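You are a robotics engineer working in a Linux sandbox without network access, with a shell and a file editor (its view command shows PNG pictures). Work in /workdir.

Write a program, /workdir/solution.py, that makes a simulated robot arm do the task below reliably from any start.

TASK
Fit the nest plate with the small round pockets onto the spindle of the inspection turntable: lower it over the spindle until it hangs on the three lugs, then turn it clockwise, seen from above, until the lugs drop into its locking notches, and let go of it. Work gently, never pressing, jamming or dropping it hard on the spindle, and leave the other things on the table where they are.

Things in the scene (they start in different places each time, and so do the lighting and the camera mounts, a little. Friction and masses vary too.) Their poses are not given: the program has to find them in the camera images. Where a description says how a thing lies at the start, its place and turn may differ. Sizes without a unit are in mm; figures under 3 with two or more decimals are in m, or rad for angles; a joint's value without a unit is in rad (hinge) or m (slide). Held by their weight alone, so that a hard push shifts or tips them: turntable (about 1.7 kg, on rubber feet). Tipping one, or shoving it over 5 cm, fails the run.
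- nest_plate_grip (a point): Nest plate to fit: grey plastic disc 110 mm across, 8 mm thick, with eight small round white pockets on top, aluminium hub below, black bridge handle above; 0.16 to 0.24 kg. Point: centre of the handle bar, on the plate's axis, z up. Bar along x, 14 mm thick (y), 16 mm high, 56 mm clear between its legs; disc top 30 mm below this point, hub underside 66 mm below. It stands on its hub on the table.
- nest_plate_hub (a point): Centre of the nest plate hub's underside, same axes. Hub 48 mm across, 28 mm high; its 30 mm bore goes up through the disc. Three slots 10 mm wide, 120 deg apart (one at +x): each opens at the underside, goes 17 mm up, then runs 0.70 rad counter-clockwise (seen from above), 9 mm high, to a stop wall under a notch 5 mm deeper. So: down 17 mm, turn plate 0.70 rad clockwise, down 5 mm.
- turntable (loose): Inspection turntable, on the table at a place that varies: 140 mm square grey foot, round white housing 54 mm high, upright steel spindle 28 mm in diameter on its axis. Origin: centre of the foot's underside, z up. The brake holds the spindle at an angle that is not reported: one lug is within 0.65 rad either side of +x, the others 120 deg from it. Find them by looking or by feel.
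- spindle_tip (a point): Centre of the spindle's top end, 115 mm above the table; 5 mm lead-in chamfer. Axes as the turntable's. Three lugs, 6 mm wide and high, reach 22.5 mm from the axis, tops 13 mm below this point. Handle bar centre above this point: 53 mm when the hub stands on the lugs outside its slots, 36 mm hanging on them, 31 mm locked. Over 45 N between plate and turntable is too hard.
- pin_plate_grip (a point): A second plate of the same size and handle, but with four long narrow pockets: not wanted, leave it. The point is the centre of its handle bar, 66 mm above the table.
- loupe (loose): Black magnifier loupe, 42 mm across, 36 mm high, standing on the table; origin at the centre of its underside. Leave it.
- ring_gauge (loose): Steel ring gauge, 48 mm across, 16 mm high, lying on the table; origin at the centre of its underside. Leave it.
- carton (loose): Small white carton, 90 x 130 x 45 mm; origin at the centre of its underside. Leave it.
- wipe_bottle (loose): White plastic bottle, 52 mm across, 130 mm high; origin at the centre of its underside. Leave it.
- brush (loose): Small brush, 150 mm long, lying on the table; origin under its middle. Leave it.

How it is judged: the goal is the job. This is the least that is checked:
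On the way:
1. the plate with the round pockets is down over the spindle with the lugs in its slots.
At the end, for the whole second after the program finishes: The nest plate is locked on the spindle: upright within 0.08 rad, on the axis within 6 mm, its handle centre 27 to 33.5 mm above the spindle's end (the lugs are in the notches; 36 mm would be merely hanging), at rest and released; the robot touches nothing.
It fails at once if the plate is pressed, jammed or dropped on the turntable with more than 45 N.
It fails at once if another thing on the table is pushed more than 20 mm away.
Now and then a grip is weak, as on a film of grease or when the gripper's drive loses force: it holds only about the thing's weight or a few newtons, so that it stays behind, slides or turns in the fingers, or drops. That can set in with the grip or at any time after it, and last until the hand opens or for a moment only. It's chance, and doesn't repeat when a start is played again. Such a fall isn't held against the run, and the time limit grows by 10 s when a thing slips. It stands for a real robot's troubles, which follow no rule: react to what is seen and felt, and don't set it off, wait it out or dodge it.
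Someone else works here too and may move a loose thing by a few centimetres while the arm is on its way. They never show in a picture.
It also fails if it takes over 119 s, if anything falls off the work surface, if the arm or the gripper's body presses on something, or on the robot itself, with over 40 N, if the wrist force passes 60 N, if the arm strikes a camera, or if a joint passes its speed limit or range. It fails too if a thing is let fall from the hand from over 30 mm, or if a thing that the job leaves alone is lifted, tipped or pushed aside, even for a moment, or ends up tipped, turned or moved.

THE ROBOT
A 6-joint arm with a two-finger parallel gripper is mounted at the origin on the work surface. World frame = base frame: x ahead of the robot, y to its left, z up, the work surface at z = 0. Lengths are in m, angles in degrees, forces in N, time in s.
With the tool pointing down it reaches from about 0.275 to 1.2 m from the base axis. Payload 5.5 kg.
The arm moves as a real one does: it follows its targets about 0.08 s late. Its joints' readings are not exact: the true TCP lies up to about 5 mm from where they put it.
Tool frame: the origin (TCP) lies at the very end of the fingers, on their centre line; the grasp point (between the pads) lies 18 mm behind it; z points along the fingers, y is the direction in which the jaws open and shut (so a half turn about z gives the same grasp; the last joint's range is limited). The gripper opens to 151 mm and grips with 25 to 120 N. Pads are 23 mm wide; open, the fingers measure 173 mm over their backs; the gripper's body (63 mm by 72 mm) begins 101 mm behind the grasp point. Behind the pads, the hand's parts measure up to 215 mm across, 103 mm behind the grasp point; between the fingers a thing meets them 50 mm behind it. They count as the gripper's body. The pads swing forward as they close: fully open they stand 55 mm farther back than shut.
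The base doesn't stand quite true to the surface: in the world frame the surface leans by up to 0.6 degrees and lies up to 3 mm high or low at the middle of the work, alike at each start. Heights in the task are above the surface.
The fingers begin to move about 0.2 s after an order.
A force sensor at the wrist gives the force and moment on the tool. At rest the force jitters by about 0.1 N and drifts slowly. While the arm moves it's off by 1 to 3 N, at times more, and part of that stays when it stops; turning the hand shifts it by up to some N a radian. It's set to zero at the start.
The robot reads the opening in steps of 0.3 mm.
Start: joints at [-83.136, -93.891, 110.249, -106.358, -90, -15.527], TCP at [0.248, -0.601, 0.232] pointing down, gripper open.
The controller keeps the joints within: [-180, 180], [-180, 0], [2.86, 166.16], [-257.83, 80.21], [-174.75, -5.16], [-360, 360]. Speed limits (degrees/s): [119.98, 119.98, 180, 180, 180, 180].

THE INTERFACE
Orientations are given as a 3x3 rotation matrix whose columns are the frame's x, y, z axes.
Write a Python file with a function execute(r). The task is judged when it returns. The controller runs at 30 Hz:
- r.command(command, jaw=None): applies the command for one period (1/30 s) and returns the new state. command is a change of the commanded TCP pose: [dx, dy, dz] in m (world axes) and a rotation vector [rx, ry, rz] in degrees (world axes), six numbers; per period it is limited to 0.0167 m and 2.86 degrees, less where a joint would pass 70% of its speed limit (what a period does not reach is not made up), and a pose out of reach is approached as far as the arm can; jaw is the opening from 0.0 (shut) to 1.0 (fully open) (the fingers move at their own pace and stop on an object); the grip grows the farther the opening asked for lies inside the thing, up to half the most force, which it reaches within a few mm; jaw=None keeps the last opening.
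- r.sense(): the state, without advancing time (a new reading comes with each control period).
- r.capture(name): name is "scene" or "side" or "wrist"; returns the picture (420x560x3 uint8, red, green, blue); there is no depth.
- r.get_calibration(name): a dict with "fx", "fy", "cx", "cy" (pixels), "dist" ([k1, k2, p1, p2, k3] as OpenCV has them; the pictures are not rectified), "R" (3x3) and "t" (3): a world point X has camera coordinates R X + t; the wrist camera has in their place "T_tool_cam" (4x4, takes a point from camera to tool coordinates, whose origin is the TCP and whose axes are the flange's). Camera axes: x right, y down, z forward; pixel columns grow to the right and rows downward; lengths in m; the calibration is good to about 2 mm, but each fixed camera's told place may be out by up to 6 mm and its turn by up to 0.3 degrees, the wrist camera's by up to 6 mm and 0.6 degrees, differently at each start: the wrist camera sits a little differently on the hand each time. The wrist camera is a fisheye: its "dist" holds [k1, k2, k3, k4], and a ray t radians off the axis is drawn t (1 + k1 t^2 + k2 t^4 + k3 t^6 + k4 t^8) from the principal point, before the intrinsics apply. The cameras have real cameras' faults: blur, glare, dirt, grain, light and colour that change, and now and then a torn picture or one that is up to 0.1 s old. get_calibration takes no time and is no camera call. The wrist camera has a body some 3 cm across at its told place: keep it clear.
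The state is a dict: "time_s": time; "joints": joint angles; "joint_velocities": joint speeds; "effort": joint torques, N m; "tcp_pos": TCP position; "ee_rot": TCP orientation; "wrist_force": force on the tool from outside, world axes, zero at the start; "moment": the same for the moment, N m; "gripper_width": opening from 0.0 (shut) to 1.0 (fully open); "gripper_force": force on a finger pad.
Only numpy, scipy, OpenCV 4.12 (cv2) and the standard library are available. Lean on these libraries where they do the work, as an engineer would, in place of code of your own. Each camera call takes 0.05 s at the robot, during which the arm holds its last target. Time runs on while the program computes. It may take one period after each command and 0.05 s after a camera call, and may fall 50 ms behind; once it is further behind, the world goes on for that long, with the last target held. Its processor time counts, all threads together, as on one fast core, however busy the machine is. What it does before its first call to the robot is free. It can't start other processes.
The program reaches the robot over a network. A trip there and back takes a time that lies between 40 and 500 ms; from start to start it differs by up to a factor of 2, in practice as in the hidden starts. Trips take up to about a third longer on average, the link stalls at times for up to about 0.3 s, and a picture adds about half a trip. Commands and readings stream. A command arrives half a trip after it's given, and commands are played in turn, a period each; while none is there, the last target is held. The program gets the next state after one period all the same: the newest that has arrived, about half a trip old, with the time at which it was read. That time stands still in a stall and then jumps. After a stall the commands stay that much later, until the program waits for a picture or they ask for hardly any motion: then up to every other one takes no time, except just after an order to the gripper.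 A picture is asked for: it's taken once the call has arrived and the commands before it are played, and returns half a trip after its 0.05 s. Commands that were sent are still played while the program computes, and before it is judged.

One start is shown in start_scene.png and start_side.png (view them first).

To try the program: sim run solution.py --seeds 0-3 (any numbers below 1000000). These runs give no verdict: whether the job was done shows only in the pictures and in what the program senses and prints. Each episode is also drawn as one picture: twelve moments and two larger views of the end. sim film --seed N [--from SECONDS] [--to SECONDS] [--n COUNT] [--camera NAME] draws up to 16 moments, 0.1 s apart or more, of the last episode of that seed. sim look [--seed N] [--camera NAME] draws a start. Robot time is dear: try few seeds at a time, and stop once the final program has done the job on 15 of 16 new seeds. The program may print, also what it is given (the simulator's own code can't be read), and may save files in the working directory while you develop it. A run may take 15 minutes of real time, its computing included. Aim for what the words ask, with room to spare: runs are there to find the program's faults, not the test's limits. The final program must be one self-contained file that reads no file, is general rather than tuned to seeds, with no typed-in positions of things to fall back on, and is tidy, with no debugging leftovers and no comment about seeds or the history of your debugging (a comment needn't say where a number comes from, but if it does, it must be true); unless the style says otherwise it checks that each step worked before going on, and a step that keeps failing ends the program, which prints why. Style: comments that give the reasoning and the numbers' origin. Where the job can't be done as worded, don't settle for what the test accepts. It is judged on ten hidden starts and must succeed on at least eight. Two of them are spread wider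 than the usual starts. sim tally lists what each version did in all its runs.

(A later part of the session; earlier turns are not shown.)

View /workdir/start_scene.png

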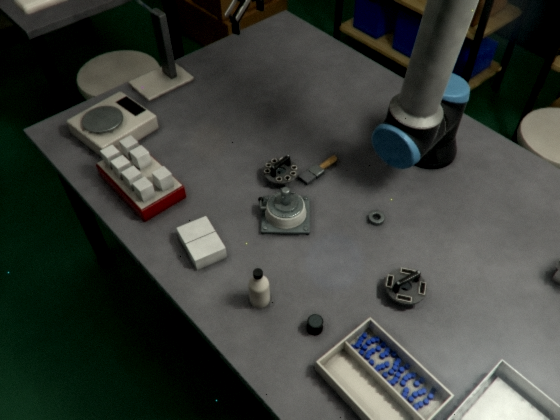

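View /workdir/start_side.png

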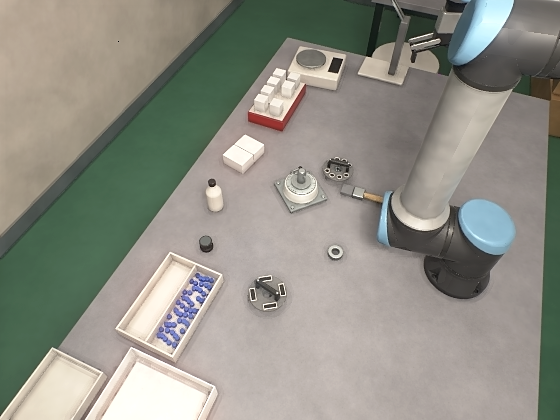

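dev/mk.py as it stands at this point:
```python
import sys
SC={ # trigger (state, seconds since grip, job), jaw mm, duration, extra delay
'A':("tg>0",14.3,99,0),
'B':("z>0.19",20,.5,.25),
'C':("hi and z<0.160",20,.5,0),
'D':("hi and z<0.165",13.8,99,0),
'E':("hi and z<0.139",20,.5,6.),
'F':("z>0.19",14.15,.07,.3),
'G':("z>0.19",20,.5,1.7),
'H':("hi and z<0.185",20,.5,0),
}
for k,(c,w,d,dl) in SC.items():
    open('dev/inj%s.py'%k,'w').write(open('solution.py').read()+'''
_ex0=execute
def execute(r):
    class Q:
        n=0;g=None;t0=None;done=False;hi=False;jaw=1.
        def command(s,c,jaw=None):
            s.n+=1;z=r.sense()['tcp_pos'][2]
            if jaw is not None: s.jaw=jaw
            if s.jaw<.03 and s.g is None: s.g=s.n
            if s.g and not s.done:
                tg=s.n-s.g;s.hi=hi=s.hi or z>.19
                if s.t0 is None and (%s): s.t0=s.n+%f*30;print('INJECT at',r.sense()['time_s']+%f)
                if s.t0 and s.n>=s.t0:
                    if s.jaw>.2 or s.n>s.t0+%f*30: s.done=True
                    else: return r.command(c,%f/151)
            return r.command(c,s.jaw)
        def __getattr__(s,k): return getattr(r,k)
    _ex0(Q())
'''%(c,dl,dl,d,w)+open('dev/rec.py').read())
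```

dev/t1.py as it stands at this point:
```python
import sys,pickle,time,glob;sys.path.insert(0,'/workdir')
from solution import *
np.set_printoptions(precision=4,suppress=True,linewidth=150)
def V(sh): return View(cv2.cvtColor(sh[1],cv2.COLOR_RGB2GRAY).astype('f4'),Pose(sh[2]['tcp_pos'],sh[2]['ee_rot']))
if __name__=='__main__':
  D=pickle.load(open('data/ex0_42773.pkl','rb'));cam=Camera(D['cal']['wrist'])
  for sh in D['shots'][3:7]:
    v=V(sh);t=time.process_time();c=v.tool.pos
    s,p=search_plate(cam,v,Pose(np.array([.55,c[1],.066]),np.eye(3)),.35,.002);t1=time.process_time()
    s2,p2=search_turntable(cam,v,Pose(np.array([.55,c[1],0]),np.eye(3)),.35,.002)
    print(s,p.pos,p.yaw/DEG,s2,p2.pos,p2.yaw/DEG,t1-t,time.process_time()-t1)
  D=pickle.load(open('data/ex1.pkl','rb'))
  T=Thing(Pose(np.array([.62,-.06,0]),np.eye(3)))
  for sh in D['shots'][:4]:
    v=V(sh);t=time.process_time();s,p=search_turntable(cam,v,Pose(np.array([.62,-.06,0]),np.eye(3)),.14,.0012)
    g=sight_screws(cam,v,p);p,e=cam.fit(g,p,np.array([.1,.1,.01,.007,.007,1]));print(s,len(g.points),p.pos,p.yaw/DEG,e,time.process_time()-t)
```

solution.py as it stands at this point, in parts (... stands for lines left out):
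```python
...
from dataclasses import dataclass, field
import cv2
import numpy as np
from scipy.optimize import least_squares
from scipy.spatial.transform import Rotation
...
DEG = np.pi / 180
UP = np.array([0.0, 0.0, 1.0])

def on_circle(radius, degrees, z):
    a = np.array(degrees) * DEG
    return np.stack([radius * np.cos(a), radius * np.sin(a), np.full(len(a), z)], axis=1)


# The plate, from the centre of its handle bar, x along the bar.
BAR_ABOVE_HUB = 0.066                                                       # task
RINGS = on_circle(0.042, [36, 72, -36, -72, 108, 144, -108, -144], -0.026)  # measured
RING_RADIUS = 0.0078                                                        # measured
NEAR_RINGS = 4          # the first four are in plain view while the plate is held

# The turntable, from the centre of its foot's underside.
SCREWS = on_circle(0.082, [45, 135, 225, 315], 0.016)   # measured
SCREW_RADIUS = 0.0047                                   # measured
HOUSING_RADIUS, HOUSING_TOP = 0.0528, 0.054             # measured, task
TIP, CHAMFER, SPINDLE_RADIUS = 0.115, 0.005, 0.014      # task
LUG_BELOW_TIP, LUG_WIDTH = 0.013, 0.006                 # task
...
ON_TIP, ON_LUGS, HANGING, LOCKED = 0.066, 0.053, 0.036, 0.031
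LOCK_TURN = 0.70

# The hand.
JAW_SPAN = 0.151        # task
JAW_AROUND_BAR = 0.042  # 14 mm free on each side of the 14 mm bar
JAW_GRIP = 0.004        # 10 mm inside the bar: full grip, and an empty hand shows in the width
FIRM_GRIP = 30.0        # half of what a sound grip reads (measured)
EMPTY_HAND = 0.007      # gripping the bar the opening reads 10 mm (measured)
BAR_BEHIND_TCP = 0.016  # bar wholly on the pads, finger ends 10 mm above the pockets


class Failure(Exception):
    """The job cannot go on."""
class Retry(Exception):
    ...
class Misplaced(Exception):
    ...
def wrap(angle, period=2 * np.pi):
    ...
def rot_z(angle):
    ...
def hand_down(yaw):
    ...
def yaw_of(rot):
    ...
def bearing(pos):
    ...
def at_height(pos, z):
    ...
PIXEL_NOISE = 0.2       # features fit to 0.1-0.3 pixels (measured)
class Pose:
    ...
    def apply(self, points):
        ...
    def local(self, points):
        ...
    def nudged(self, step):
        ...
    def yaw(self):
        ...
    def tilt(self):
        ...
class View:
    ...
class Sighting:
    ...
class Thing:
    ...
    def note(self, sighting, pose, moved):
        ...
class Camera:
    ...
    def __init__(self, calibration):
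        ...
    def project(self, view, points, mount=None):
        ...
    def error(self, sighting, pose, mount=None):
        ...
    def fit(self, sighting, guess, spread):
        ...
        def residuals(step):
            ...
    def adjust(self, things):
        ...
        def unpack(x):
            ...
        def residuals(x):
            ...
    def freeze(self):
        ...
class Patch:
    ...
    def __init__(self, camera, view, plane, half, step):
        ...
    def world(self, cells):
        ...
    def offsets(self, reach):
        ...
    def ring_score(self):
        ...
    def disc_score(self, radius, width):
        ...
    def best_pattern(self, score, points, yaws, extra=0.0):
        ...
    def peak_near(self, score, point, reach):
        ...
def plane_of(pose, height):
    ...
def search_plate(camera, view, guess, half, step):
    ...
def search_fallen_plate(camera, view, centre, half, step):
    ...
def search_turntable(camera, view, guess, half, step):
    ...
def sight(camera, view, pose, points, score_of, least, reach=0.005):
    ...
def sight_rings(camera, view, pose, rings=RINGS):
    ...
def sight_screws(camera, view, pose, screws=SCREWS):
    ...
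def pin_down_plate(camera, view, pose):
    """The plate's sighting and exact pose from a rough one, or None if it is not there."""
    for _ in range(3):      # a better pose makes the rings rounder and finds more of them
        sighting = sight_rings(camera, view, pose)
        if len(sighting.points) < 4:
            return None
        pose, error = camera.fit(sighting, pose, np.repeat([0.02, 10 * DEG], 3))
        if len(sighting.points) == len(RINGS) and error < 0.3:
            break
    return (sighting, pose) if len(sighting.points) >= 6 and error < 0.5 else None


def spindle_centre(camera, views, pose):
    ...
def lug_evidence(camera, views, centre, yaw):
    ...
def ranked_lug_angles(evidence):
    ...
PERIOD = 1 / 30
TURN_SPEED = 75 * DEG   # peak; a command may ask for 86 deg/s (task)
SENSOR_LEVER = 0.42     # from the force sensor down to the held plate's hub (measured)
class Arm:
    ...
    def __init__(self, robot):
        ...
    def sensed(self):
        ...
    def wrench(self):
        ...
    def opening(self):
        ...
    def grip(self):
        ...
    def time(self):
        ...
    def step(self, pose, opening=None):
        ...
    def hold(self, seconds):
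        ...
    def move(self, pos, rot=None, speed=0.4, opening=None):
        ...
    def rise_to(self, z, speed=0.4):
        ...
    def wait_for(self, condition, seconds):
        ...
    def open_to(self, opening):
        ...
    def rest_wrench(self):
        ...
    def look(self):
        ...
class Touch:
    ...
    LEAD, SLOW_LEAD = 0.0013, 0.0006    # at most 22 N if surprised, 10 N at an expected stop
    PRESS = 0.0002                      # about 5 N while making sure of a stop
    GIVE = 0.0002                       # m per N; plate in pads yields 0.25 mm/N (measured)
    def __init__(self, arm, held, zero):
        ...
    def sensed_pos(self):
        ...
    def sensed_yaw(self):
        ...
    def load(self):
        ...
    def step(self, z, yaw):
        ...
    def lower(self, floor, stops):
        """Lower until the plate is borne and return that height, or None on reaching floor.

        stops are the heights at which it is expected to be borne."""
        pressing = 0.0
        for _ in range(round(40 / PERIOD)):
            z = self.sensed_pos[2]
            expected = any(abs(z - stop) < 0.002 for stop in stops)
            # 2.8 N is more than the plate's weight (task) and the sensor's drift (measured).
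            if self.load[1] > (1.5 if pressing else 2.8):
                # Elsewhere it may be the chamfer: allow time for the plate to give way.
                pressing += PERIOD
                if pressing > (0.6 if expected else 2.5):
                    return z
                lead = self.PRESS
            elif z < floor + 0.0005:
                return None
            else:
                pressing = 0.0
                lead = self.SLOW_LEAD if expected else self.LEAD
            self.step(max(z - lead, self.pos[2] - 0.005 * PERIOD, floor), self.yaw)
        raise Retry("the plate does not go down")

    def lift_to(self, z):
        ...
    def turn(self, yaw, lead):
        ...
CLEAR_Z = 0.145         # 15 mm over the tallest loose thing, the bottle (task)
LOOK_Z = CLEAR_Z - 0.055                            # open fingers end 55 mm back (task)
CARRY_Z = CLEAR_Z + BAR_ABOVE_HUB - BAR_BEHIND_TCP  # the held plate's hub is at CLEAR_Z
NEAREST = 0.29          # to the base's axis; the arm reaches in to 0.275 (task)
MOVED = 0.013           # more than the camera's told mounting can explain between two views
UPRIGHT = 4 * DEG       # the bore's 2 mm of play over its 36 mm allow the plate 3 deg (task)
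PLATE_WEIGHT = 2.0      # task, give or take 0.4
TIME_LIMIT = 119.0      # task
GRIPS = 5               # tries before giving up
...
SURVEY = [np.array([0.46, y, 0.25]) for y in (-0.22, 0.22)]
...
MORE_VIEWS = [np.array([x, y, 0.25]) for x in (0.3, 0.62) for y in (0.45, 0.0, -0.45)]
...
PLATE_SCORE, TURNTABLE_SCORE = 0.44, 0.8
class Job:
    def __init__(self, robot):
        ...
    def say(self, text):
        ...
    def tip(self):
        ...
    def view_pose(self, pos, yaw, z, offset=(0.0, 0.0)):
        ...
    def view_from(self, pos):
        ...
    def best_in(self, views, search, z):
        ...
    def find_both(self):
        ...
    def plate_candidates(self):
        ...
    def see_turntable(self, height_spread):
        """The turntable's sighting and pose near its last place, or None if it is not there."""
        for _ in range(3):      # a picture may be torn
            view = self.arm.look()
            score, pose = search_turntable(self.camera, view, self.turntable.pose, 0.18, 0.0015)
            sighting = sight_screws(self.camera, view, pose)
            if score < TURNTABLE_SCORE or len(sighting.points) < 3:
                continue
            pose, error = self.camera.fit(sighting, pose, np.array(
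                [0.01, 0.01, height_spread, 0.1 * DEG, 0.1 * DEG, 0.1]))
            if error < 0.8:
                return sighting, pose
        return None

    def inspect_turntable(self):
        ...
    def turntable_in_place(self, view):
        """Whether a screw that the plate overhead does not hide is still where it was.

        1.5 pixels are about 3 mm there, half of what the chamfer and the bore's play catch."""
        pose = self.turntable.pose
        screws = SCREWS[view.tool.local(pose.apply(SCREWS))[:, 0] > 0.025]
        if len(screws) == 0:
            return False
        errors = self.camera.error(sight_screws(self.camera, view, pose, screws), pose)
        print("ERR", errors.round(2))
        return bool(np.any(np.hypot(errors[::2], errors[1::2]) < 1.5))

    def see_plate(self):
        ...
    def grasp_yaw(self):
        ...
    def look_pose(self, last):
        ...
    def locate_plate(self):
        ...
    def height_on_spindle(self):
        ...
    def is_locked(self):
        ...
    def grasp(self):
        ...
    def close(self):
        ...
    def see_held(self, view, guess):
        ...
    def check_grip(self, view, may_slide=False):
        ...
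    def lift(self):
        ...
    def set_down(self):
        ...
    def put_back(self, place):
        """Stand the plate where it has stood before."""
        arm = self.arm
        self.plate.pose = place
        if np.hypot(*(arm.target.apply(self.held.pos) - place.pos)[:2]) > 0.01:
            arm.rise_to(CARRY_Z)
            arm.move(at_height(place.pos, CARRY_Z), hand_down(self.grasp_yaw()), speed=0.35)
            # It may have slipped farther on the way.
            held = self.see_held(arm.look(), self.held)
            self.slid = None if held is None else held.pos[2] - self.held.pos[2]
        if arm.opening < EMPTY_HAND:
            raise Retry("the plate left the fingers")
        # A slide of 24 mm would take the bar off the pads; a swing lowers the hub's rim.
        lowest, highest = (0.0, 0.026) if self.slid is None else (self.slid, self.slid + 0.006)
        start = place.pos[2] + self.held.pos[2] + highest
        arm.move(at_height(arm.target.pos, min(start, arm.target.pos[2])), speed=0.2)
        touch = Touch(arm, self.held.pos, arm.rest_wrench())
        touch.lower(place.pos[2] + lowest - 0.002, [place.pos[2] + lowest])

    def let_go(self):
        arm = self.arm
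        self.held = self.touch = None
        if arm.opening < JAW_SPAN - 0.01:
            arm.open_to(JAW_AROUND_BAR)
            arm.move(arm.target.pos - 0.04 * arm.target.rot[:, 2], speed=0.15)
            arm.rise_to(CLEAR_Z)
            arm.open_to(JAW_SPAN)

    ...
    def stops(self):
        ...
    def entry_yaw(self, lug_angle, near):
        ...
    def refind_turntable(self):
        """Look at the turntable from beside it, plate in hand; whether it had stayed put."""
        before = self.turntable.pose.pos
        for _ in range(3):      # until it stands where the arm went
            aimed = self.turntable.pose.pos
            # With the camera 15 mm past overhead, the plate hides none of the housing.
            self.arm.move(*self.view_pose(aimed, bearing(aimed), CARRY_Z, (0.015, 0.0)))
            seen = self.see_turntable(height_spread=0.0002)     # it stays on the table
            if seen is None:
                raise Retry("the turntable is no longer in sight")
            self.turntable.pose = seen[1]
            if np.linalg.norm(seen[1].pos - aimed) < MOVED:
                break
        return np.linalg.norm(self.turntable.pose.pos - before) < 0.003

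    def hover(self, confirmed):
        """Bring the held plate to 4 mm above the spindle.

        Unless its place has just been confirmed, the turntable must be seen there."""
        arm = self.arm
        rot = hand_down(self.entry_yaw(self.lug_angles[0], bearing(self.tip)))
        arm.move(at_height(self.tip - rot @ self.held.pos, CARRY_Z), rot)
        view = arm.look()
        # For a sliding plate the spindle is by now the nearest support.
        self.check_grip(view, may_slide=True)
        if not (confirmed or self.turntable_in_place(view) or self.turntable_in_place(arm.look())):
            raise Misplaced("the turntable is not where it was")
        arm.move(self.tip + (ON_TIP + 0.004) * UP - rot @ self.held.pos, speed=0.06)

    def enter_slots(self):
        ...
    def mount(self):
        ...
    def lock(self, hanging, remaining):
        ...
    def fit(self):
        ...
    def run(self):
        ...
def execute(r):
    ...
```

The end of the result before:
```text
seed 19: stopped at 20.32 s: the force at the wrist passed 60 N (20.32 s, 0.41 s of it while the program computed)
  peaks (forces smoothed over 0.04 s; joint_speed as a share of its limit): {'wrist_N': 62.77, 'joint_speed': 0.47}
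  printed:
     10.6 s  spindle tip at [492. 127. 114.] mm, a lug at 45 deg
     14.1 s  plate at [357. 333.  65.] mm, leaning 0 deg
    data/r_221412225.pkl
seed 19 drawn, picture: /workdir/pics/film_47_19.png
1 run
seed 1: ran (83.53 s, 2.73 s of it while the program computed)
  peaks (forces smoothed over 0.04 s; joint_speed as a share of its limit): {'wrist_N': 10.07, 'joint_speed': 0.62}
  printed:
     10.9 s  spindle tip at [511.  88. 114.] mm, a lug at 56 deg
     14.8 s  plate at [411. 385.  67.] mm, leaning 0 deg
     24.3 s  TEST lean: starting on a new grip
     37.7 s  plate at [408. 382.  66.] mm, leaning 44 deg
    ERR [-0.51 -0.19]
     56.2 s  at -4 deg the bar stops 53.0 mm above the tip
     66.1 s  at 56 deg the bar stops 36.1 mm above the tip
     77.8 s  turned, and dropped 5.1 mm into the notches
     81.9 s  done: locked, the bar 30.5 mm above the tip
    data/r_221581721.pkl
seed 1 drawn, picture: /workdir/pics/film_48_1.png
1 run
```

```bash
cd /workdir; python3 - <<'E'
import pickle,numpy as np
for f,a,b in(('data/r_221412225.pkl',17.5,21),('data/r_221145189.pkl',19.9,21.8)):
  L=pickle.load(open(f,'rb'))['log'];print(f)
  for c,s in L[::3]:
    t=s['time_s']
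    if a<t<b: print('%.2f w%.1f g%.1f z%.1f tilt%.0f'%(t,s['gripper_width']*151,s['gripper_force'],s['tcp_pos'][2]*1e3,np.degrees(np.arccos(-s['ee_rot'][2,2]))),s['wrist_force'].round(1),s['joints'].round())
E
```

```text
data/r_221412225.pkl
17.56 w10.6 g60.3 z50.6 tilt0 [-0.8  0.2  2.3] [  22. -102.  137. -125.  -90.    5.]
17.66 w10.6 g60.3 z50.6 tilt0 [0.2 0.5 1.1] [  22. -102.  137. -125.  -90.    5.]
18.06 w11.9 g36.0 z50.5 tilt0 [-0.   0.1 -0.1] [  22. -102.  137. -125.  -90.    5.]
18.20 w11.9 g36.0 z50.5 tilt0 [ 0.1  0.2 -0.2] [  22. -102.  137. -125.  -90.    5.]
18.27 w11.9 g36.0 z50.5 tilt0 [-0.1  0.1 -0.1] [  22. -102.  137. -125.  -90.    5.]
18.40 w11.9 g34.1 z52.1 tilt0 [-0.3  0.2 -2.9] [  22. -102.  137. -125.  -90.    5.]
18.47 w11.9 g30.6 z55.7 tilt0 [ 0.   0.3 -3.3] [  22. -103.  137. -124.  -90.    5.]
18.58 w11.9 g23.0 z65.7 tilt0 [ 0.1 -0.6 -1.8] [  22. -103.  136. -123.  -90.    5.]
18.66 w9.6 g34.3 z72.6 tilt0 [ 0.  -0.1 -1.5] [  22. -104.  136. -122.  -90.    5.]
18.78 w3.9 g0.0 z79.8 tilt0 [-0.7 -0.1  0.5] [  22. -104.  135. -121.  -90.    5.]
18.88 w3.9 g0.0 z80.4 tilt1 [-1.2 -1.4 -0.4] [  23. -104.  135. -120.  -91.    6.]
18.98 w3.9 g0.0 z80.7 tilt4 [-0.8 -0.9  0.1] [  24. -102.  133. -118.  -93.    7.]
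19.08 w3.9 g0.0 z81.4 tilt10 [-0.1 -0.9  0.2] [  27.  -98.  129. -113.  -96.   10.]
19.19 w3.9 g0.0 z82.2 tilt18 [-0.2  1.4  0. ] [  30.  -93.  124. -107.  -99.   14.]
19.29 w3.9 g0.0 z82.7 tilt24 [-0.1  0.7  0.2] [  32.  -88.  120. -101. -102.   17.]
19.39 w3.9 g0.0 z83.2 tilt31 [-0.1  0.5  0.5] [  34.  -83.  116.  -95. -104.   20.]
19.49 w3.9 g0.0 z83.6 tilt37 [ 0.7  1.3 -0.5] [  35.  -79.  113.  -90. -106.   23.]
19.55 w3.9 g0.0 z83.7 tilt40 [ 1.1  1.5 -1.2] [  36.  -78.  111.  -87. -107.   24.]
19.69 w3.9 g0.0 z83.7 tilt43 [ 0.3  0.7 -1.1] [  36.  -75.  110.  -85. -108.   26.]
19.80 w3.9 g0.0 z83.4 tilt43 [-0.1 -0.  -0.1] [  36.  -75.  110.  -84. -108.   26.]
19.88 w3.9 g0.0 z82.8 tilt43 [-0.1 -0.1  0.4] [  36.  -75.  110.  -84. -108.   26.]
19.98 w3.9 g0.0 z81.3 tilt43 [-0.2  0.   0. ] [  36.  -75.  110.  -85. -108.   26.]
20.10 w3.9 g0.1 z78.9 tilt43 [-0.3  0.3 -0.6] [  36.  -75.  110.  -85. -108.   26.]
20.20 w4.1 g13.5 z76.9 tilt43 [-2.8  4.  26.5] [  36.  -75.  110.  -85. -108.   26.]
data/r_221145189.pkl
19.96 w10.4 g60.6 z83.2 tilt43 [-0.1  0.1 -2.2] [  36.  -75.  109.  -84. -108.   26.]
20.01 w10.4 g60.6 z82.6 tilt43 [-0.1 -0.2 -1.9] [  36.  -75.  110.  -84. -108.   26.]
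20.18 w10.4 g60.6 z79.8 tilt43 [ 0.1  0.2 -2.9] [  36.  -75.  110.  -85. -108.   26.]
20.27 w10.4 g60.6 z77.9 tilt43 [-0.1  0.1 -2.3] [  36.  -75.  110.  -85. -108.   26.]
20.35 w10.4 g60.6 z76.0 tilt43 [-0.5  0.2 -2.1] [  36.  -75.  110.  -85. -108.   26.]
20.47 w10.4 g60.6 z72.8 tilt43 [-0.2  0.3 -2.5] [  36.  -75.  110.  -86. -108.   26.]
20.57 w10.4 g60.6 z69.8 tilt43 [-0.1  0.3 -2.7] [  36.  -74.  110.  -86. -108.   26.]
20.67 w10.4 g60.6 z66.8 tilt43 [-0.3  0.2 -2.5] [  36.  -74.  110.  -86. -108.   26.]
20.77 w10.4 g60.6 z63.7 tilt43 [-0.1  0.2 -2.5] [  36.  -74.  110.  -86. -108.   26.]
20.85 w10.4 g60.6 z61.7 tilt43 [-0.4  0.2 -2.4] [  36.  -74.  110.  -87. -108.   26.]
20.95 w10.4 g60.6 z59.2 tilt43 [-0.2  0.2 -2.5] [  36.  -74.  111.  -87. -108.   26.]
21.06 w10.4 g60.6 z56.9 tilt43 [-0.  -0.1 -2.4] [  36.  -74.  111.  -87. -108.   26.]
21.16 w10.4 g62.5 z55.6 tilt43 [-1.2  0.2 14.3] [  36.  -74.  111.  -87. -108.   26.]
21.27 w10.4 g64.0 z55.1 tilt43 [-3.   0.6 27.1] [  36.  -74.  111.  -87. -108.   26.]
21.37 w10.4 g64.2 z55.0 tilt43 [-3.5  0.3 28.9] [  36.  -74.  111.  -87. -108.   26.]
21.47 w10.4 g64.2 z55.0 tilt43 [-3.3 -0.1 28.6] [  36.  -74.  111.  -87. -108.   26.]
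21.57 w10.4 g64.2 z55.0 tilt43 [-3.4 -0.  28.6] [  36.  -74.  111.  -87. -108.   26.]
21.68 w10.4 g64.2 z55.0 tilt43 [-3.6  0.1 28.4] [  36.  -74.  111.  -87. -108.   26.]
21.77 w10.4 g64.2 z55.0 tilt43 [-3.6  0.  28.3] [  36.  -74.  111.  -87. -108.   26.]
```

```bash
cd /workdir; python3 - <<'E'
s=open('solution.py').read()
def rep(a,b):
    global s
    assert s.count(a)==1,(s.count(a),a); s=s.replace(a,b)
def between(a,b,new):
    global s
    i=s.index(a);j=s.index(b,i);s=s[:i]+new+s[j:]
rep('        print("ERR", errors.round(2))\n','')
rep("FIRM_GRIP = 30.0        # half of what a sound grip reads (measured)","FIRM_GRIP = 52.0        # a sound grip reads 60 N (measured)")
rep("BAR_ABOVE_HUB = 0.066                                                       # task","BAR_ABOVE_HUB, BAR_HEIGHT = 0.066, 0.016                                    # task")
rep("""        arm.move(self.tip + (ON_TIP + 0.004) * UP - rot @ self.held.pos, speed=0.06)
""","""        # Should the plate drop onto the lugs now, the fingers must not come down on its bar.
        z = max(ON_TIP + 0.004 + self.held.pos[2], ON_LUGS + BAR_HEIGHT / 2 + 0.002)
        arm.move(at_height(arm.target.pos, self.tip[2] + z), speed=0.06)
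""")
rep("Bring the held plate to 4 mm above the spindle.","Bring the held plate to just above the spindle.")
between("        if np.hypot(*(arm.target.apply(self.held.pos) - place.pos)[:2]) > 0.01:","    def let_go","""        if np.hypot(*(arm.target.apply(self.held.pos) - place.pos)[:2]) > 0.01:
            arm.rise_to(CARRY_Z)
            arm.move(at_height(place.pos, CARRY_Z), hand_down(self.grasp_yaw()))
            # Unguarded only down to where the fingers would clear the bar of a dropped plate.
            arm.move(place.pos + (BAR_HEIGHT / 2 + 0.004) * UP, speed=0.25)
        touch = Touch(arm, self.held.pos, arm.rest_wrench())
        standing = place.pos[2] + max(self.slid or 0.0, 0.0)
        touch.lower(standing - 0.002, [standing])

""")
open('solution.py','w').write(s)
E
cat > dev/st1.py <<'E'

_lift=Job.lift
def lift(self):
    _lift(self)
    if not getattr(self,'once',0):
        self.once=1;self.turntable.pose=self.turntable.pose.nudged(np.array([.02,-.018,0,0,0,.1]))
        a=self.lug_angles[0];self.lug_angles=[a+14*DEG,a+4*DEG]+self.lug_angles[1:]
Job.lift=lift
E
cat > dev/st2.py <<'E'

_cg=Job.check_grip
def cg(self,view,may_slide=False):
    if may_slide and not getattr(self,'once',0):
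        self.once=1;self.slid=None;raise Retry('TEST swung')
    _cg(self,view,may_slide)
Job.check_grip=cg
E
for k in 1 2; do cat solution.py dev/st$k.py dev/rec.py > dev/stage$k.py; done;sed -i "s/^'H':.*/'H':(\"hi and z<0.192\",20,.5,0),/" dev/mk.py; python3 dev/mk.py; sim run dev/stage1.py --seeds 20; sim run dev/stage2.py --seeds 21; sim run dev/injH.py --seeds 3
```

```text
seed 20: stopped at 119.01 s: out of time (119.01 s, 0.66 s of it while the program computed)
  peaks (forces smoothed over 0.04 s; joint_speed as a share of its limit): {'wrist_N': 12.2, 'joint_speed': 0.54}; upsets: ['nest_plate was moved 26 mm at 3.8 s']
  printed:
     11.2 s  spindle tip at [598. -82. 114.] mm, a lug at 122 deg
     15.1 s  plate at [363. 271.  67.] mm, leaning 0 deg
     23.9 s  the turntable is not where it was: looking again
     26.7 s  the turntable is no longer in sight: starting on a new grip
     43.5 s  plate at [364. 272.  67.] mm, leaning 0 deg
     52.2 s  the turntable is not where it was: looking again
     54.9 s  the turntable is no longer in sight: starting on a new grip
     71.1 s  plate at [364. 271.  67.] mm, leaning 0 deg
     74.9 s  the grip is weak, 19 N: closing anew
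     82.2 s  the turntable is not where it was: looking again
     84.9 s  the turntable is no longer in sight: starting on a new grip
    100.9 s  plate at [365. 272.  67.] mm, leaning 0 deg
    109.7 s  the turntable is not where it was: looking again
    112.5 s  the turntable is no longer in sight: starting on a new grip
    data/r_221911962.pkl
seed 20 drawn, picture: /workdir/pics/film_49_20.png
1 run
seed 21: ran (92.15 s, 0.36 s of it while the program computed)
  peaks (forces smoothed over 0.04 s; joint_speed as a share of its limit): {'wrist_N': 7.71, 'joint_speed': 0.5}
  printed:
     12.2 s  spindle tip at [650. -95. 114.] mm, a lug at 32 deg
     16.2 s  plate at [ 564. -286.   63.] mm, leaning 0 deg
     24.4 s  TEST swung: starting on a new grip
     43.1 s  plate at [ 564. -287.   63.] mm, leaning 0 deg
     61.6 s  at -28 deg the bar stops 53.6 mm above the tip
     72.7 s  at 32 deg the bar stops 36.7 mm above the tip
     85.9 s  turned, and dropped 5.1 mm into the notches
     90.5 s  done: locked, the bar 30.7 mm above the tip
    data/r_222191471.pkl
seed 21 drawn, picture: /workdir/pics/film_50_21.png
1 run
seed 3: ran (65.23 s, 0.17 s of it while the program computed)
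  peaks (forces smoothed over 0.04 s; joint_speed as a share of its limit): {'wrist_N': 5.43, 'joint_speed': 0.48}; upsets: ['nest_plate was moved 25 mm at 3.8 s']
  printed:
     11.3 s  spindle tip at [ 608. -110.  115.] mm, a lug at 44 deg
     15.8 s  plate at [511. 309.  68.] mm, leaning 0 deg
    INJECT at 24.875
     26.0 s  the plate left the fingers: starting on a new grip
     33.2 s  plate at [ 609. -111.  168.] mm, leaning 0 deg
     39.8 s  at -16 deg the bar stops 53.4 mm above the tip
     48.8 s  at 44 deg the bar stops 36.5 mm above the tip
     59.6 s  turned, and dropped 5.0 mm into the notches
     63.7 s  done: locked, the bar 30.1 mm above the tip
    data/r_222430266.pkl
seed 3 drawn, picture: /workdir/pics/film_51_3.png
1 run
```

```bash
cd /workdir; cat > dev/t8.py <<'E'
from t1 import *
D=pickle.load(open('data/r_221911962.pkl','rb'));cam=Camera(D['cal']['wrist']);I=[]
for sh in D['shots']:
    if 22<sh[2]['time_s']<27.5:
        v=V(sh);s,p=search_turntable(cam,v,Pose(np.array([.618,-.1,0]),np.eye(3)),.18,.0015);g=sight_screws(cam,v,p)
        print(sh[2]['time_s'],s,p.pos,p.yaw/DEG,len(g.points),cam.fit(g,p,np.array([.01,.01,.0002,.002,.002,.1]))[1]);I.append(cv2.resize(sh[1][50:300,150:400,::-1],None,fx=1.5,fy=1.5))
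cv2.imwrite('pics/m.png',np.hstack(I))
E
python3 dev/t8.py
```

View /workdir/pics/m.png

```text
23.1083 0.6539224982261658 [ 0.5265 -0.1015  0.    ] -3.0 3 0.8121878129500414
23.9083 0.6379179954528809 [ 0.5265 -0.1015  0.    ] -3.0 3 0.7851766433381168
25.3333 1.2537086009979248 [ 0.597 -0.082  0.   ] 35.0 4 0.9849863448353302
26.0333 1.2577996253967285 [ 0.597 -0.082  0.   ] 35.0 4 0.9640842017850421
26.6917 1.2585439682006836 [ 0.597 -0.082  0.   ] 35.0 4 0.9319210384630711
```

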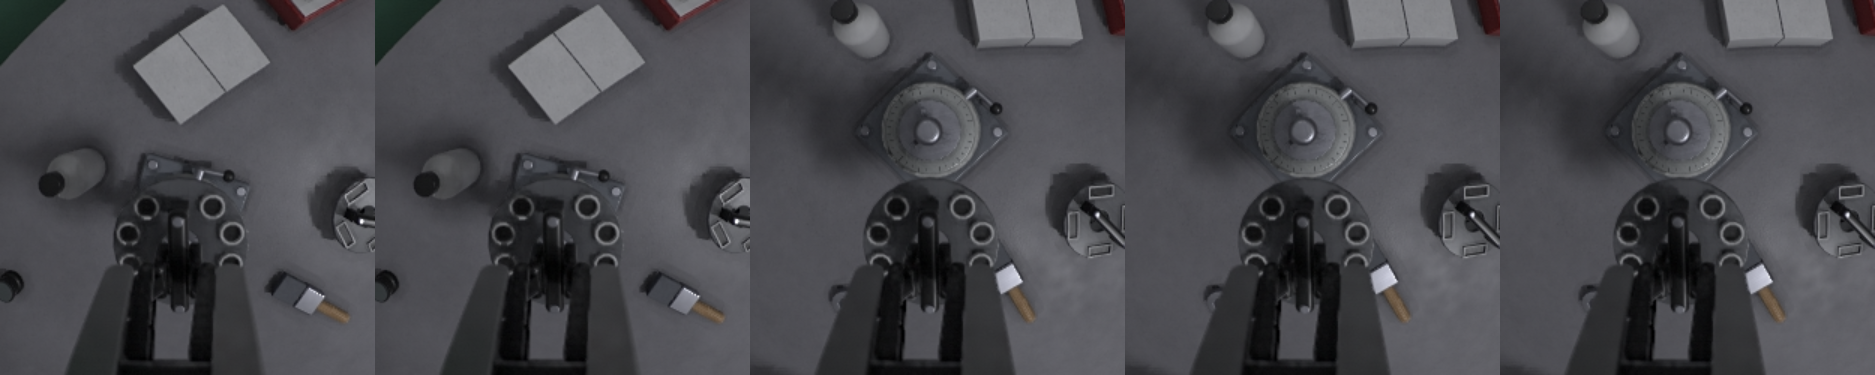

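```bash
cd /workdir; python3 - <<'E'
s=open('solution.py').read()
def rep(a,b):
    global s
    assert s.count(a)==1,(s.count(a),a); s=s.replace(a,b)
def between(a,b,new):
    global s
    i=s.index(a);j=s.index(b,i);s=s[:i]+new+s[j:]
between("            if score < TURNTABLE_SCORE or len(sighting.points) < 3:","        return None\n\n    def inspect_turntable","""            while score > TURNTABLE_SCORE and len(sighting.points) >= 3:
                fitted, error = self.camera.fit(sighting, pose, spread)
                if error < 0.7:
                    return sighting, fitted
                # A hidden screw may have been mistaken for something near it.
                off = np.linalg.norm(self.camera.error(sighting, fitted).reshape(-1, 2), axis=1)
                keep = off < off.max()
                sighting = Sighting(view, sighting.points[keep], sighting.pixels[keep])
""")
rep('''or None if it is not there."""
        for _ in range(3):      # a picture may be torn
            view = self.arm.look()
            score, pose = search_turntable''','''or None if it is not there."""
        spread = np.array([0.01, 0.01, height_spread, 0.1 * DEG, 0.1 * DEG, 0.1])
        for _ in range(3):      # a picture may be torn
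            view = self.arm.look()
            score, pose = search_turntable''')
between("            # With the camera 15 mm past overhead","            seen = self.see_turntable(height_spread=0.0002)","""            # Square to the foot and 30 mm short of overhead, the plate hides none of the screws.
            yaw = bearing(aimed) + wrap(self.turntable.pose.yaw - bearing(aimed), 90 * DEG)
            self.arm.move(*self.view_pose(aimed, yaw, CARRY_Z, (0.03, 0.0)))
""")
open('solution.py','w').write(s)
E
cat solution.py dev/st1.py dev/rec.py > dev/stage1.py; sim run dev/stage1.py --seeds 20; sed -n '/^# -* the job/,$p' solution.py
```

```text
seed 20: ran (67.23 s, 0.21 s of it while the program computed)
  peaks (forces smoothed over 0.04 s; joint_speed as a share of its limit): {'wrist_N': 7.7, 'joint_speed': 0.51}; upsets: ['nest_plate was moved 26 mm at 3.8 s']
  printed:
     11.1 s  spindle tip at [598. -82. 114.] mm, a lug at 122 deg
     14.9 s  plate at [363. 271.  67.] mm, leaning 0 deg
     23.6 s  the turntable is not where it was: looking again
     37.5 s  at 16 deg the bar stops 53.5 mm above the tip
     41.4 s  at -44 deg the bar stops 53.5 mm above the tip
     44.2 s  at -54 deg the bar stops 53.5 mm above the tip
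     52.5 s  at 6 deg the bar stops 36.5 mm above the tip
     61.8 s  turned, and dropped 5.0 mm into the notches
     65.7 s  done: locked, the bar 30.1 mm above the tip
    data/r_222677700.pkl
seed 20 drawn, picture: /workdir/pics/film_52_20.png
1 run
# ---------------------------------------------------------------------------- the job

CLEAR_Z = 0.145         # 15 mm over the tallest loose thing, the bottle (task)
LOOK_Z = CLEAR_Z - 0.055                            # open fingers end 55 mm back (task)
CARRY_Z = CLEAR_Z + BAR_ABOVE_HUB - BAR_BEHIND_TCP  # the held plate's hub is at CLEAR_Z
NEAREST = 0.29          # to the base's axis; the arm reaches in to 0.275 (task)
MOVED = 0.013           # more than the camera's told mounting can explain between two views
UPRIGHT = 4 * DEG       # the bore's 2 mm of play over its 36 mm allow the plate 3 deg (task)
PLATE_WEIGHT = 2.0      # task, give or take 0.4
TIME_LIMIT = 119.0      # task
GRIPS = 5               # tries before giving up

# From each of these TCP places the camera covers a 0.7 m square of the table; together they
# cover the table in front of the robot.
SURVEY = [np.array([0.46, y, 0.25]) for y in (-0.22, 0.22)]
# A fallen plate may lean away from both; these surround the same area.
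MORE_VIEWS = [np.array([x, y, 0.25]) for x in (0.3, 0.62) for y in (0.45, 0.0, -0.45)]

# Least search scores. Measured: the wanted plate scores about 0.6 and the other plate up to
# 0.4; the turntable scores over 1.2.
PLATE_SCORE, TURNTABLE_SCORE = 0.44, 0.8


class Job:
    def __init__(self, robot):
        self.camera = Camera(robot.get_calibration("wrist"))
        self.arm = Arm(robot)
        self.plate = self.turntable = None      # None while the place is not known
        self.tip_from_screws = None
        self.lug_angles = []    # from the foot's x axis, modulo 60 deg, likeliest first
        self.picked_from = None
        self.home = None        # where the plate last stood upright on the table
        self.held = None        # the plate's pose in the tool, as gripped
        self.slid = 0.0         # how far it has slid down the fingers; None if not known
        self.touch = None       # set while the plate is being worked on the spindle

    def say(self, text):
        print(f"{self.arm.time:5.1f} s  {text}")

    @property
    def tip(self):
        return self.turntable.pose.apply(SCREWS.mean(0)) + self.tip_from_screws

    # ---- finding things

    def view_pose(self, pos, yaw, z, offset=(0.0, 0.0)):
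        """TCP place and rotation that put pos under the camera, plus offset in tool x and y."""
        rot = hand_down(yaw)
        tcp = pos - rot @ (self.camera.mount.pos + [*offset, 0.0])
        return at_height(tcp * max(1.0, NEAREST / np.hypot(*tcp[:2])), z), rot

    def view_from(self, pos):
        """A view from high up, and the place of the camera."""
        self.arm.move(pos, hand_down(0.0), speed=0.5)
        view = self.arm.look()
        return view, view.tool.apply(self.camera.mount.pos)

    def best_in(self, views, search, z):
        found = [search(self.camera, view, Pose(at_height(above, z), np.eye(3)), 0.35, 0.002)
                 for view, above in views]
        return max(found, key=lambda f: f[0])

    def find_both(self):
        views = []
        for pos in SURVEY + MORE_VIEWS:
            views.append(self.view_from(pos))
            if len(views) < len(SURVEY):
                continue
            score, pose = self.best_in(views, search_turntable, 0.0)
            if score > TURNTABLE_SCORE:
                self.turntable = Thing(pose)
                score, pose = self.best_in(views, search_plate, BAR_ABOVE_HUB)
                self.plate = Thing(pose) if score > PLATE_SCORE else None
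                return
        raise Failure("the turntable is not in sight")

    def plate_candidates(self):
        """Likely poses of the plate: its last one, then what a search of the table finds."""
        if self.plate:
            yield self.plate.pose
        # If it fell, it did so between its place on the table and the spindle.
        near = (self.tip + self.home.pos) / 2 if self.home else self.tip
        for pos in sorted(SURVEY + MORE_VIEWS, key=lambda p: np.hypot(*(p - near)[:2])):
            self.arm.rise_to(CARRY_Z)   # it may stand on the spindle, higher than CLEAR_Z
            view, above = self.view_from(pos)
            _, upright = max((self.best_in([(view, above)], search_plate, z) for z in
                              (BAR_ABOVE_HUB, self.tip[2] + HANGING, self.tip[2] + ON_LUGS)),
                             key=lambda f: f[0])
            seen = pin_down_plate(self.camera, view, upright)
            if seen is None:
                score, rough = search_fallen_plate(self.camera, view, above, 0.3, 0.0025)[0]
                seen = pin_down_plate(self.camera, view, rough)
            if seen:
                yield seen[1]
            elif score > PLATE_SCORE:
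                yield rough

    def see_turntable(self, height_spread):
        """The turntable's sighting and pose near its last place, or None if it is not there."""
        spread = np.array([0.01, 0.01, height_spread, 0.1 * DEG, 0.1 * DEG, 0.1])
        for _ in range(3):      # a picture may be torn
            view = self.arm.look()
            score, pose = search_turntable(self.camera, view, self.turntable.pose, 0.18, 0.0015)
            sighting = sight_screws(self.camera, view, pose)
            while score > TURNTABLE_SCORE and len(sighting.points) >= 3:
                fitted, error = self.camera.fit(sighting, pose, spread)
                if error < 0.7:
                    return sighting, fitted
                # A hidden screw may have been mistaken for something near it.
                off = np.linalg.norm(self.camera.error(sighting, fitted).reshape(-1, 2), axis=1)
                keep = off < off.max()
                sighting = Sighting(view, sighting.points[keep], sighting.pixels[keep])
        return None

    def inspect_turntable(self):
        """Close views at three turns of the hand: for its place, its lugs and the camera."""
        turntable = self.turntable
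        way = 1 if wrap(self.arm.target.yaw - bearing(turntable.pose.pos)) < 0 else -1
        plan = [(-45, 0.0), (0, 0.02), (0, -0.02), (45, 0.0)]
        for turn, aside in plan * 3:
            pos = turntable.pose.pos
            self.arm.move(*self.view_pose(pos, bearing(pos) + way * turn * DEG, LOOK_Z, (0, aside)))
            seen = self.see_turntable(height_spread=0.005)
            if seen:
                turntable.note(*seen, MOVED)
            if len(turntable.sightings) == len(plan):
                if self.camera.adjust([turntable]) < 1.2:
                    break
                del turntable.sightings[0]      # the views disagree: it moved between them
        else:
            raise Failure("the turntable cannot be made out from close by")
        views, pose = [s.view for s in self.turntable.sightings], self.turntable.pose
        centre = spindle_centre(self.camera, views, pose)
        self.tip_from_screws = centre + CHAMFER * UP - pose.apply(SCREWS.mean(0))
        evidence = lug_evidence(self.camera, views, centre, pose.yaw)
        self.lug_angles = ranked_lug_angles(evidence)
        self.say(f"spindle tip at {np.round(1000 * self.tip)} mm, "
                 f"a lug at {evidence.argmax() + pose.yaw / DEG:.0f} deg")

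    def turntable_in_place(self, view):
        """Whether a screw that the plate overhead does not hide is still where it was.

        1.5 pixels are about 3 mm there, half of what the chamfer and the bore's play catch."""
        pose = self.turntable.pose
        screws = SCREWS[view.tool.local(pose.apply(SCREWS))[:, 0] > 0.025]
        if len(screws) == 0:
            return False
        errors = self.camera.error(sight_screws(self.camera, view, pose, screws), pose)
        return bool(np.any(np.hypot(errors[::2], errors[1::2]) < 1.5))

    def see_plate(self):
        """Look for the plate near its last place, at first as it lay, then lying any way."""
        known = self.plate.pose
        for tries in range(3):  # a picture may be torn
            view = self.arm.look()
            found = ([search_plate(self.camera, view, known, 0.16, 0.0015)] if tries < 2 else
                     search_fallen_plate(self.camera, view, known.pos, 0.12, 0.0015)[:4])
            for _, pose in found:
                # The pattern repeats every half turn: keep to the turn it had.
                if pose.rot[:, 0] @ known.rot[:, 0] < 0:
                    pose = Pose(pose.pos, pose.rot @ rot_z(np.pi))
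                seen = pin_down_plate(self.camera, view, pose)
                if seen:
                    self.plate.note(*seen, MOVED / 2)    # the mounting is better known by now
                    return True
        return False

    def grasp_yaw(self):
        """Along the bar, with the camera on the side away from the robot's base."""
        ahead = bearing(self.plate.pose.pos)
        return ahead + wrap(self.plate.pose.yaw - ahead, np.pi)

    def look_pose(self, last):
        """Where to look at the plate from: first, or last before the grasp."""
        plate, yaw = self.plate.pose, self.grasp_yaw()
        z = max(LOOK_Z, plate.pos[2] + 0.025)
        if plate.tilt > 3 * UPRIGHT:
            # From overhead the handle hides a leaning plate's rings. Go most of the way to
            # its axis (the camera is 0.25 m higher), with the fingers out of the line of sight.
            axis, ahead = plate.rot[:, 2], bearing(plate.pos)
            yaw = ahead + wrap(bearing(axis) + np.pi / 2 - ahead, np.pi)
            return self.view_pose(plate.pos + (0.8 if last else 0.6) * 0.25 * axis / axis[2], yaw, z)
        if last:
            return at_height(plate.pos, z), hand_down(yaw)
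        # Two turns of the hand, here too, help to find the camera's mounting.
        yaw += np.copysign(45 * DEG, wrap(self.arm.target.yaw - yaw))
        return self.view_pose(plate.pos, yaw, z)

    def locate_plate(self):
        """Take a close look at the plate, searching for it first if need be."""
        for pose in self.plate_candidates():
            self.plate = Thing(pose)
            self.arm.move(*self.look_pose(last=False))
            if self.see_plate():
                return
        raise Failure("the plate with the round pockets is nowhere to be seen face up")

    def height_on_spindle(self):
        """The bar's height over the tip if the spindle is in the plate's bore, else None.

        Nothing else could hold the plate upright so high and so near the turntable."""
        offset = self.plate.pose.pos - self.tip
        if (np.hypot(*offset[:2]) < 0.06 and self.plate.pose.tilt < 2 * UPRIGHT
                and LOCKED - 0.006 < offset[2] < ON_LUGS + 0.004):
            return offset[2]
        return None

    def is_locked(self):
        height = self.height_on_spindle()
        return (height is not None and height < LOCKED + 0.002
                and self.plate.pose.tilt < UPRIGHT)

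    # ---- holding the plate

    def grasp(self):
        """Grip the bar; returns the wrist load to be expected with the plate hanging free."""
        arm = self.arm
        for _ in range(3):      # until it lies where the arm went
            aimed = self.plate.pose.pos
            arm.move(*self.look_pose(last=True))
            if not self.see_plate():
                self.plate = None
                raise Retry("the plate is no longer in sight")
            if np.linalg.norm(self.plate.pose.pos - aimed) < MOVED:
                break
        self.camera.adjust([t for t in (self.turntable, self.plate) if t.sightings])
        self.camera.freeze()
        self.turntable.sightings = []
        plate = self.picked_from = self.plate.pose
        self.say(f"plate at {np.round(1000 * plate.pos)} mm, leaning {plate.tilt / DEG:.0f} deg")
        rot = hand_down(self.grasp_yaw())
        if plate.tilt > UPRIGHT:
            along = np.sign(plate.rot[:, 0] @ rot[:, 0])
            rot = plate.rot * [along, -along, -1.0]
            if np.hypot(*(plate.pos - SENSOR_LEVER * rot[:, 2])[:2]) < NEAREST - 0.04:
                raise Failure("the plate leans towards the base, where the wrist cannot go")
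            # Narrow the hand, lean it above everything, then come down along the plate's axis.
            arm.rise_to(CLEAR_Z + 0.015)
            arm.open_to(JAW_AROUND_BAR)
            back = max(0.03, (arm.target.pos[2] - plate.pos[2]) / plate.rot[2, 2])
            arm.move(plate.pos - back * rot[:, 2], rot, speed=0.25)
        elif abs(plate.pos[2] - BAR_ABOVE_HUB) < 0.012 or self.home is None:
            self.home = plate
        arm.move(plate.pos - 0.022 * rot[:, 2], rot, opening=JAW_AROUND_BAR)
        arm.open_to(JAW_AROUND_BAR)
        arm.move(plate.pos + BAR_BEHIND_TCP * rot[:, 2], speed=0.08)
        zero = arm.rest_wrench() - [0, 0, PLATE_WEIGHT, 0, 0, 0]
        view = self.close()
        meant = Pose(-BAR_BEHIND_TCP * UP, hand_down(0.0))
        held = self.see_held(view, meant) or self.see_held(arm.look(), meant)
        if held is None or np.linalg.norm(held.pos - meant.pos) > 0.005:
            raise Retry("the plate is not where it should be in the fingers")
        self.held, self.slid = held, 0.0
        return zero

    def close(self):
        """Close on the bar until the grip is firm; returns a view of it."""
        arm, around = self.arm, self.arm.target
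        for _ in range(3):
            # Ease the grip on, backing off by the 1 mm that the pads swing forward (measured).
            for u in np.linspace(0, 1, 18):
                arm.step(Pose(around.pos - 0.001 * u * around.rot[:, 2], around.rot),
                         0.018 + u * (JAW_GRIP - 0.018))
            arm.hold(0.1)
            view = arm.look()
            if arm.opening < EMPTY_HAND:
                raise Retry("the fingers closed on nothing")
            if arm.grip > FIRM_GRIP:
                return view
            self.say(f"the grip is weak, {arm.grip:.0f} N: closing anew")
            arm.open_to(JAW_AROUND_BAR)
            arm.move(around.pos)
        raise Retry("the grip stays weak")

    def see_held(self, view, guess):
        """The plate's pose in the tool, or None. The pads keep the bar square to the tool."""
        view = View(view.grey, Pose(np.zeros(3), np.eye(3)))
        sighting = sight_rings(self.camera, view, guess, RINGS[:NEAR_RINGS])
        if len(sighting.points) < 3:
            return None
        pose, error = self.camera.fit(sighting, guess,
                                      np.array([0.01, 0.01, 0.01, 1e-3, 1e-3, 0.3 * DEG]))
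        return pose if error < 0.5 else None

    def check_grip(self, view, may_slide=False):
        """Raise Retry if two pictures running show the plate shifted in the fingers.

        A swing of 3 deg about the pads shows as a shift of 1 mm along the bar; on the
        spindle, contact adds up to as much again. Depth is seen to about 1 mm (measured).
        With may_slide, a straight slide down the fingers is only taken note of."""
        allowed = 0.002 if self.touch else 0.0012
        for again in (True, False):
            if self.arm.opening < EMPTY_HAND:
                raise Retry("the plate left the fingers")
            held = self.see_held(view, self.held)
            self.slid = None if held is None else held.pos[2] - self.held.pos[2]
            if held is not None and abs(held.pos[0] - self.held.pos[0]) < allowed:
                if abs(self.slid) < 0.002:
                    return
                if may_slide and self.slid > 0:
                    self.say(f"the plate has slid {1000 * self.slid:.0f} mm down the fingers")
                    self.held, self.slid = held, 0.0
                    return
            if again:
                view = self.arm.look()
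        raise Retry("the plate has slipped in the fingers")

    def lift(self):
        """Take the plate up, making sure that it comes along while a fall would be short."""
        self.arm.move(self.arm.target.pos + 0.012 * UP, speed=0.06)
        self.check_grip(self.arm.look())
        if self.arm.grip < FIRM_GRIP:
            raise Retry("the grip has gone weak")
        self.arm.rise_to(CARRY_Z)

    def set_down(self):
        """After a mishap, lower a plate still in the fingers until something bears it."""
        arm = self.arm
        if self.held is None:
            return
        try:
            if arm.opening < EMPTY_HAND:
                self.plate = None
            elif self.touch:
                self.touch.lower(self.tip[2] + LOCKED - 0.002, self.stops())
                self.plate.pose = Pose(self.touch.sensed_pos, rot_z(self.touch.yaw))
            elif np.linalg.norm(arm.target.apply(self.held.pos) - self.picked_from.pos) > 0.02:
                self.put_back(self.home)
            elif self.picked_from.tilt < UPRIGHT:
                self.put_back(self.picked_from)
            # Else it leant on something and is still within the first 12 mm of the lift.
        except Retry:
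            self.plate = None

    def put_back(self, place):
        """Stand the plate where it has stood before."""
        arm = self.arm
        self.plate.pose = place
        if np.hypot(*(arm.target.apply(self.held.pos) - place.pos)[:2]) > 0.01:
            arm.rise_to(CARRY_Z)
            arm.move(at_height(place.pos, CARRY_Z), hand_down(self.grasp_yaw()))
            # Unguarded only down to where the fingers would clear the bar of a dropped plate.
            arm.move(place.pos + (BAR_HEIGHT / 2 + 0.004) * UP, speed=0.25)
        touch = Touch(arm, self.held.pos, arm.rest_wrench())
        standing = place.pos[2] + max(self.slid or 0.0, 0.0)
        touch.lower(standing - 0.002, [standing])

    def let_go(self):
        arm = self.arm
        self.held = self.touch = None
        if arm.opening < JAW_SPAN - 0.01:
            arm.open_to(JAW_AROUND_BAR)
            arm.move(arm.target.pos - 0.04 * arm.target.rot[:, 2], speed=0.15)
            arm.rise_to(CLEAR_Z)
            arm.open_to(JAW_SPAN)

    # ---- the bayonet

    def stops(self):
        return self.tip[2] + np.array([ON_LUGS, HANGING, LOCKED])

    def entry_yaw(self, lug_angle, near):
        """The turn of the hand, within 30 deg of near, that may bring slots over the lugs."""
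        return near + wrap(self.turntable.pose.yaw + lug_angle - near, 60 * DEG)

    def refind_turntable(self):
        """Look at the turntable from beside it, plate in hand; whether it had stayed put."""
        before = self.turntable.pose.pos
        for _ in range(3):      # until it stands where the arm went
            aimed = self.turntable.pose.pos
            # Square to the foot and 30 mm short of overhead, the plate hides none of the screws.
            yaw = bearing(aimed) + wrap(self.turntable.pose.yaw - bearing(aimed), 90 * DEG)
            self.arm.move(*self.view_pose(aimed, yaw, CARRY_Z, (0.03, 0.0)))
            seen = self.see_turntable(height_spread=0.0002)     # it stays on the table
            if seen is None:
                raise Retry("the turntable is no longer in sight")
            self.turntable.pose = seen[1]
            if np.linalg.norm(seen[1].pos - aimed) < MOVED:
                break
        return np.linalg.norm(self.turntable.pose.pos - before) < 0.003

    def hover(self, confirmed):
        """Bring the held plate to just above the spindle.

        Unless its place has just been confirmed, the turntable must be seen there."""
        arm = self.arm
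        rot = hand_down(self.entry_yaw(self.lug_angles[0], bearing(self.tip)))
        arm.move(at_height(self.tip - rot @ self.held.pos, CARRY_Z), rot)
        view = arm.look()
        # For a sliding plate the spindle is by now the nearest support.
        self.check_grip(view, may_slide=True)
        if not (confirmed or self.turntable_in_place(view) or self.turntable_in_place(arm.look())):
            raise Misplaced("the turntable is not where it was")
        # Should the plate drop onto the lugs now, the fingers must not come down on its bar.
        z = max(ON_TIP + 0.004 + self.held.pos[2], ON_LUGS + BAR_HEIGHT / 2 + 0.002)
        arm.move(at_height(arm.target.pos, self.tip[2] + z), speed=0.06)

    def enter_slots(self):
        """Lower the plate until it hangs on the lugs, and return that height.

        Where the hub stands on the lugs instead, lift it clear and try the next angle."""
        touch, tip = self.touch, self.tip[2]
        middle = bearing(self.tip) + LOCK_TURN / 2      # keeps the hand's turn in range
        for lug_angle in list(self.lug_angles):
            first = self.entry_yaw(lug_angle, touch.yaw)
            for yaw in (first, first + np.copysign(60 * DEG, wrap(middle - first))):
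                if not touch.turn(yaw, 15 * DEG):
                    raise Retry("the plate does not turn freely above the lugs")
                z = touch.lower(tip + LOCKED - 0.002, self.stops())
                self.check_grip(self.arm.look())
                if z is None:
                    raise Misplaced("the plate met no lugs")
                self.say(f"at {yaw / DEG:.0f} deg the bar stops {1000 * (z - tip):.1f} mm "
                         "above the tip")
                if z - tip > (ON_TIP - CHAMFER + ON_LUGS) / 2:
                    raise Misplaced("the hub stands on the spindle's tip")
                if z - tip < HANGING + 0.004:
                    self.lug_angles.remove(lug_angle)
                    self.lug_angles.insert(0, lug_angle)
                    return z
                touch.lift_to(max(z, tip + ON_LUGS - 0.001) + 0.0012)
        raise Retry("the slots fit the lugs at no angle")

    def mount(self):
        """From held in the air to hanging on the lugs; returns that height."""
        confirmed = False
        for _ in range(3):
            try:
                self.hover(confirmed)
                self.touch = Touch(self.arm, self.held.pos, self.arm.rest_wrench())
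                return self.enter_slots()
            except Misplaced as reason:
                self.say(f"{reason}: looking again")
                self.touch = None
                self.arm.rise_to(CARRY_Z, speed=0.1)
                confirmed = self.refind_turntable()
        raise Retry("the plate keeps missing the spindle")

    def lock(self, hanging, remaining):
        """Turn the hanging plate clockwise by remaining and lower it into the notches."""
        touch = self.touch
        seat = hanging - (HANGING - LOCKED)
        end = touch.yaw - remaining
        for feel_for_wall in (False, True):
            touch.lift_to(hanging + 0.0012)     # the slots leave the lugs 3 mm of height (task)
            # The stop walls are 5 deg past the notches' middle (measured). The leads bound
            # the torque to 0.7 N m on the way and 0.3 N m where a wall is expected.
            free = (touch.turn(end - 25 * DEG, 1 * DEG) if feel_for_wall
                    else touch.turn(end, 2.2 * DEG))
            if not free:
                touch.turn(touch.sensed_yaw + 4 * DEG, 2.2 * DEG)
            z = touch.lower(seat - 0.002, [hanging, seat])
            if z is None or z < (hanging + seat) / 2:
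                break
            self.check_grip(self.arm.look())
        else:
            raise Retry("the lugs do not drop into the notches")
        if z is not None:
            self.say(f"turned, and dropped {1000 * (hanging - z):.1f} mm into the notches")
            touch.lift_to(z)
        self.plate.pose = Pose(touch.sensed_pos, rot_z(touch.yaw))

    def fit(self):
        """One grip's work, from wherever the plate is to locked."""
        zero = self.grasp()
        height, remaining = self.height_on_spindle(), LOCK_TURN
        if height is None:
            self.lift()
            hanging = self.mount()
        else:
            self.touch = Touch(self.arm, self.held.pos, zero)
            if height > HANGING + 0.004:
                self.touch.lift_to(max(self.touch.pos[2], self.tip[2] + ON_LUGS) + 0.001)
                hanging = self.enter_slots()
            else:
                hanging = self.touch.lower(self.tip[2] + LOCKED, self.stops())
                if hanging is None:
                    raise Retry("the plate is not hanging on the lugs")
                # The turn made so far lies between 0 and LOCK_TURN, less than 60 deg apart.
                entry = self.entry_yaw(self.lug_angles[0], self.touch.yaw + LOCK_TURN / 2)
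                remaining = max(0.0, LOCK_TURN - (entry - self.touch.yaw))
        self.lock(hanging, remaining)

    def run(self):
        self.find_both()
        self.inspect_turntable()
        self.locate_plate()
        for _ in range(GRIPS):
            try:
                self.fit()
                felt_locked = True
            except (Retry, Misplaced) as reason:
                self.say(f"{reason}: starting on a new grip")
                self.set_down()
                felt_locked = False
            self.let_go()
            if felt_locked and self.arm.time > TIME_LIMIT - 6:
                self.say("done by feel; no time is left for a last look")
                return
            self.locate_plate()
            if self.is_locked():
                self.say(f"done: locked, the bar {1000 * self.height_on_spindle():.1f} mm "
                         "above the tip")
                return
        raise Failure(f"the plate is not locked after {GRIPS} grips")


def execute(r):
    job = Job(r)
    try:
        job.run()
    except Failure as reason:
        job.say(f"stopped: {reason}")
```

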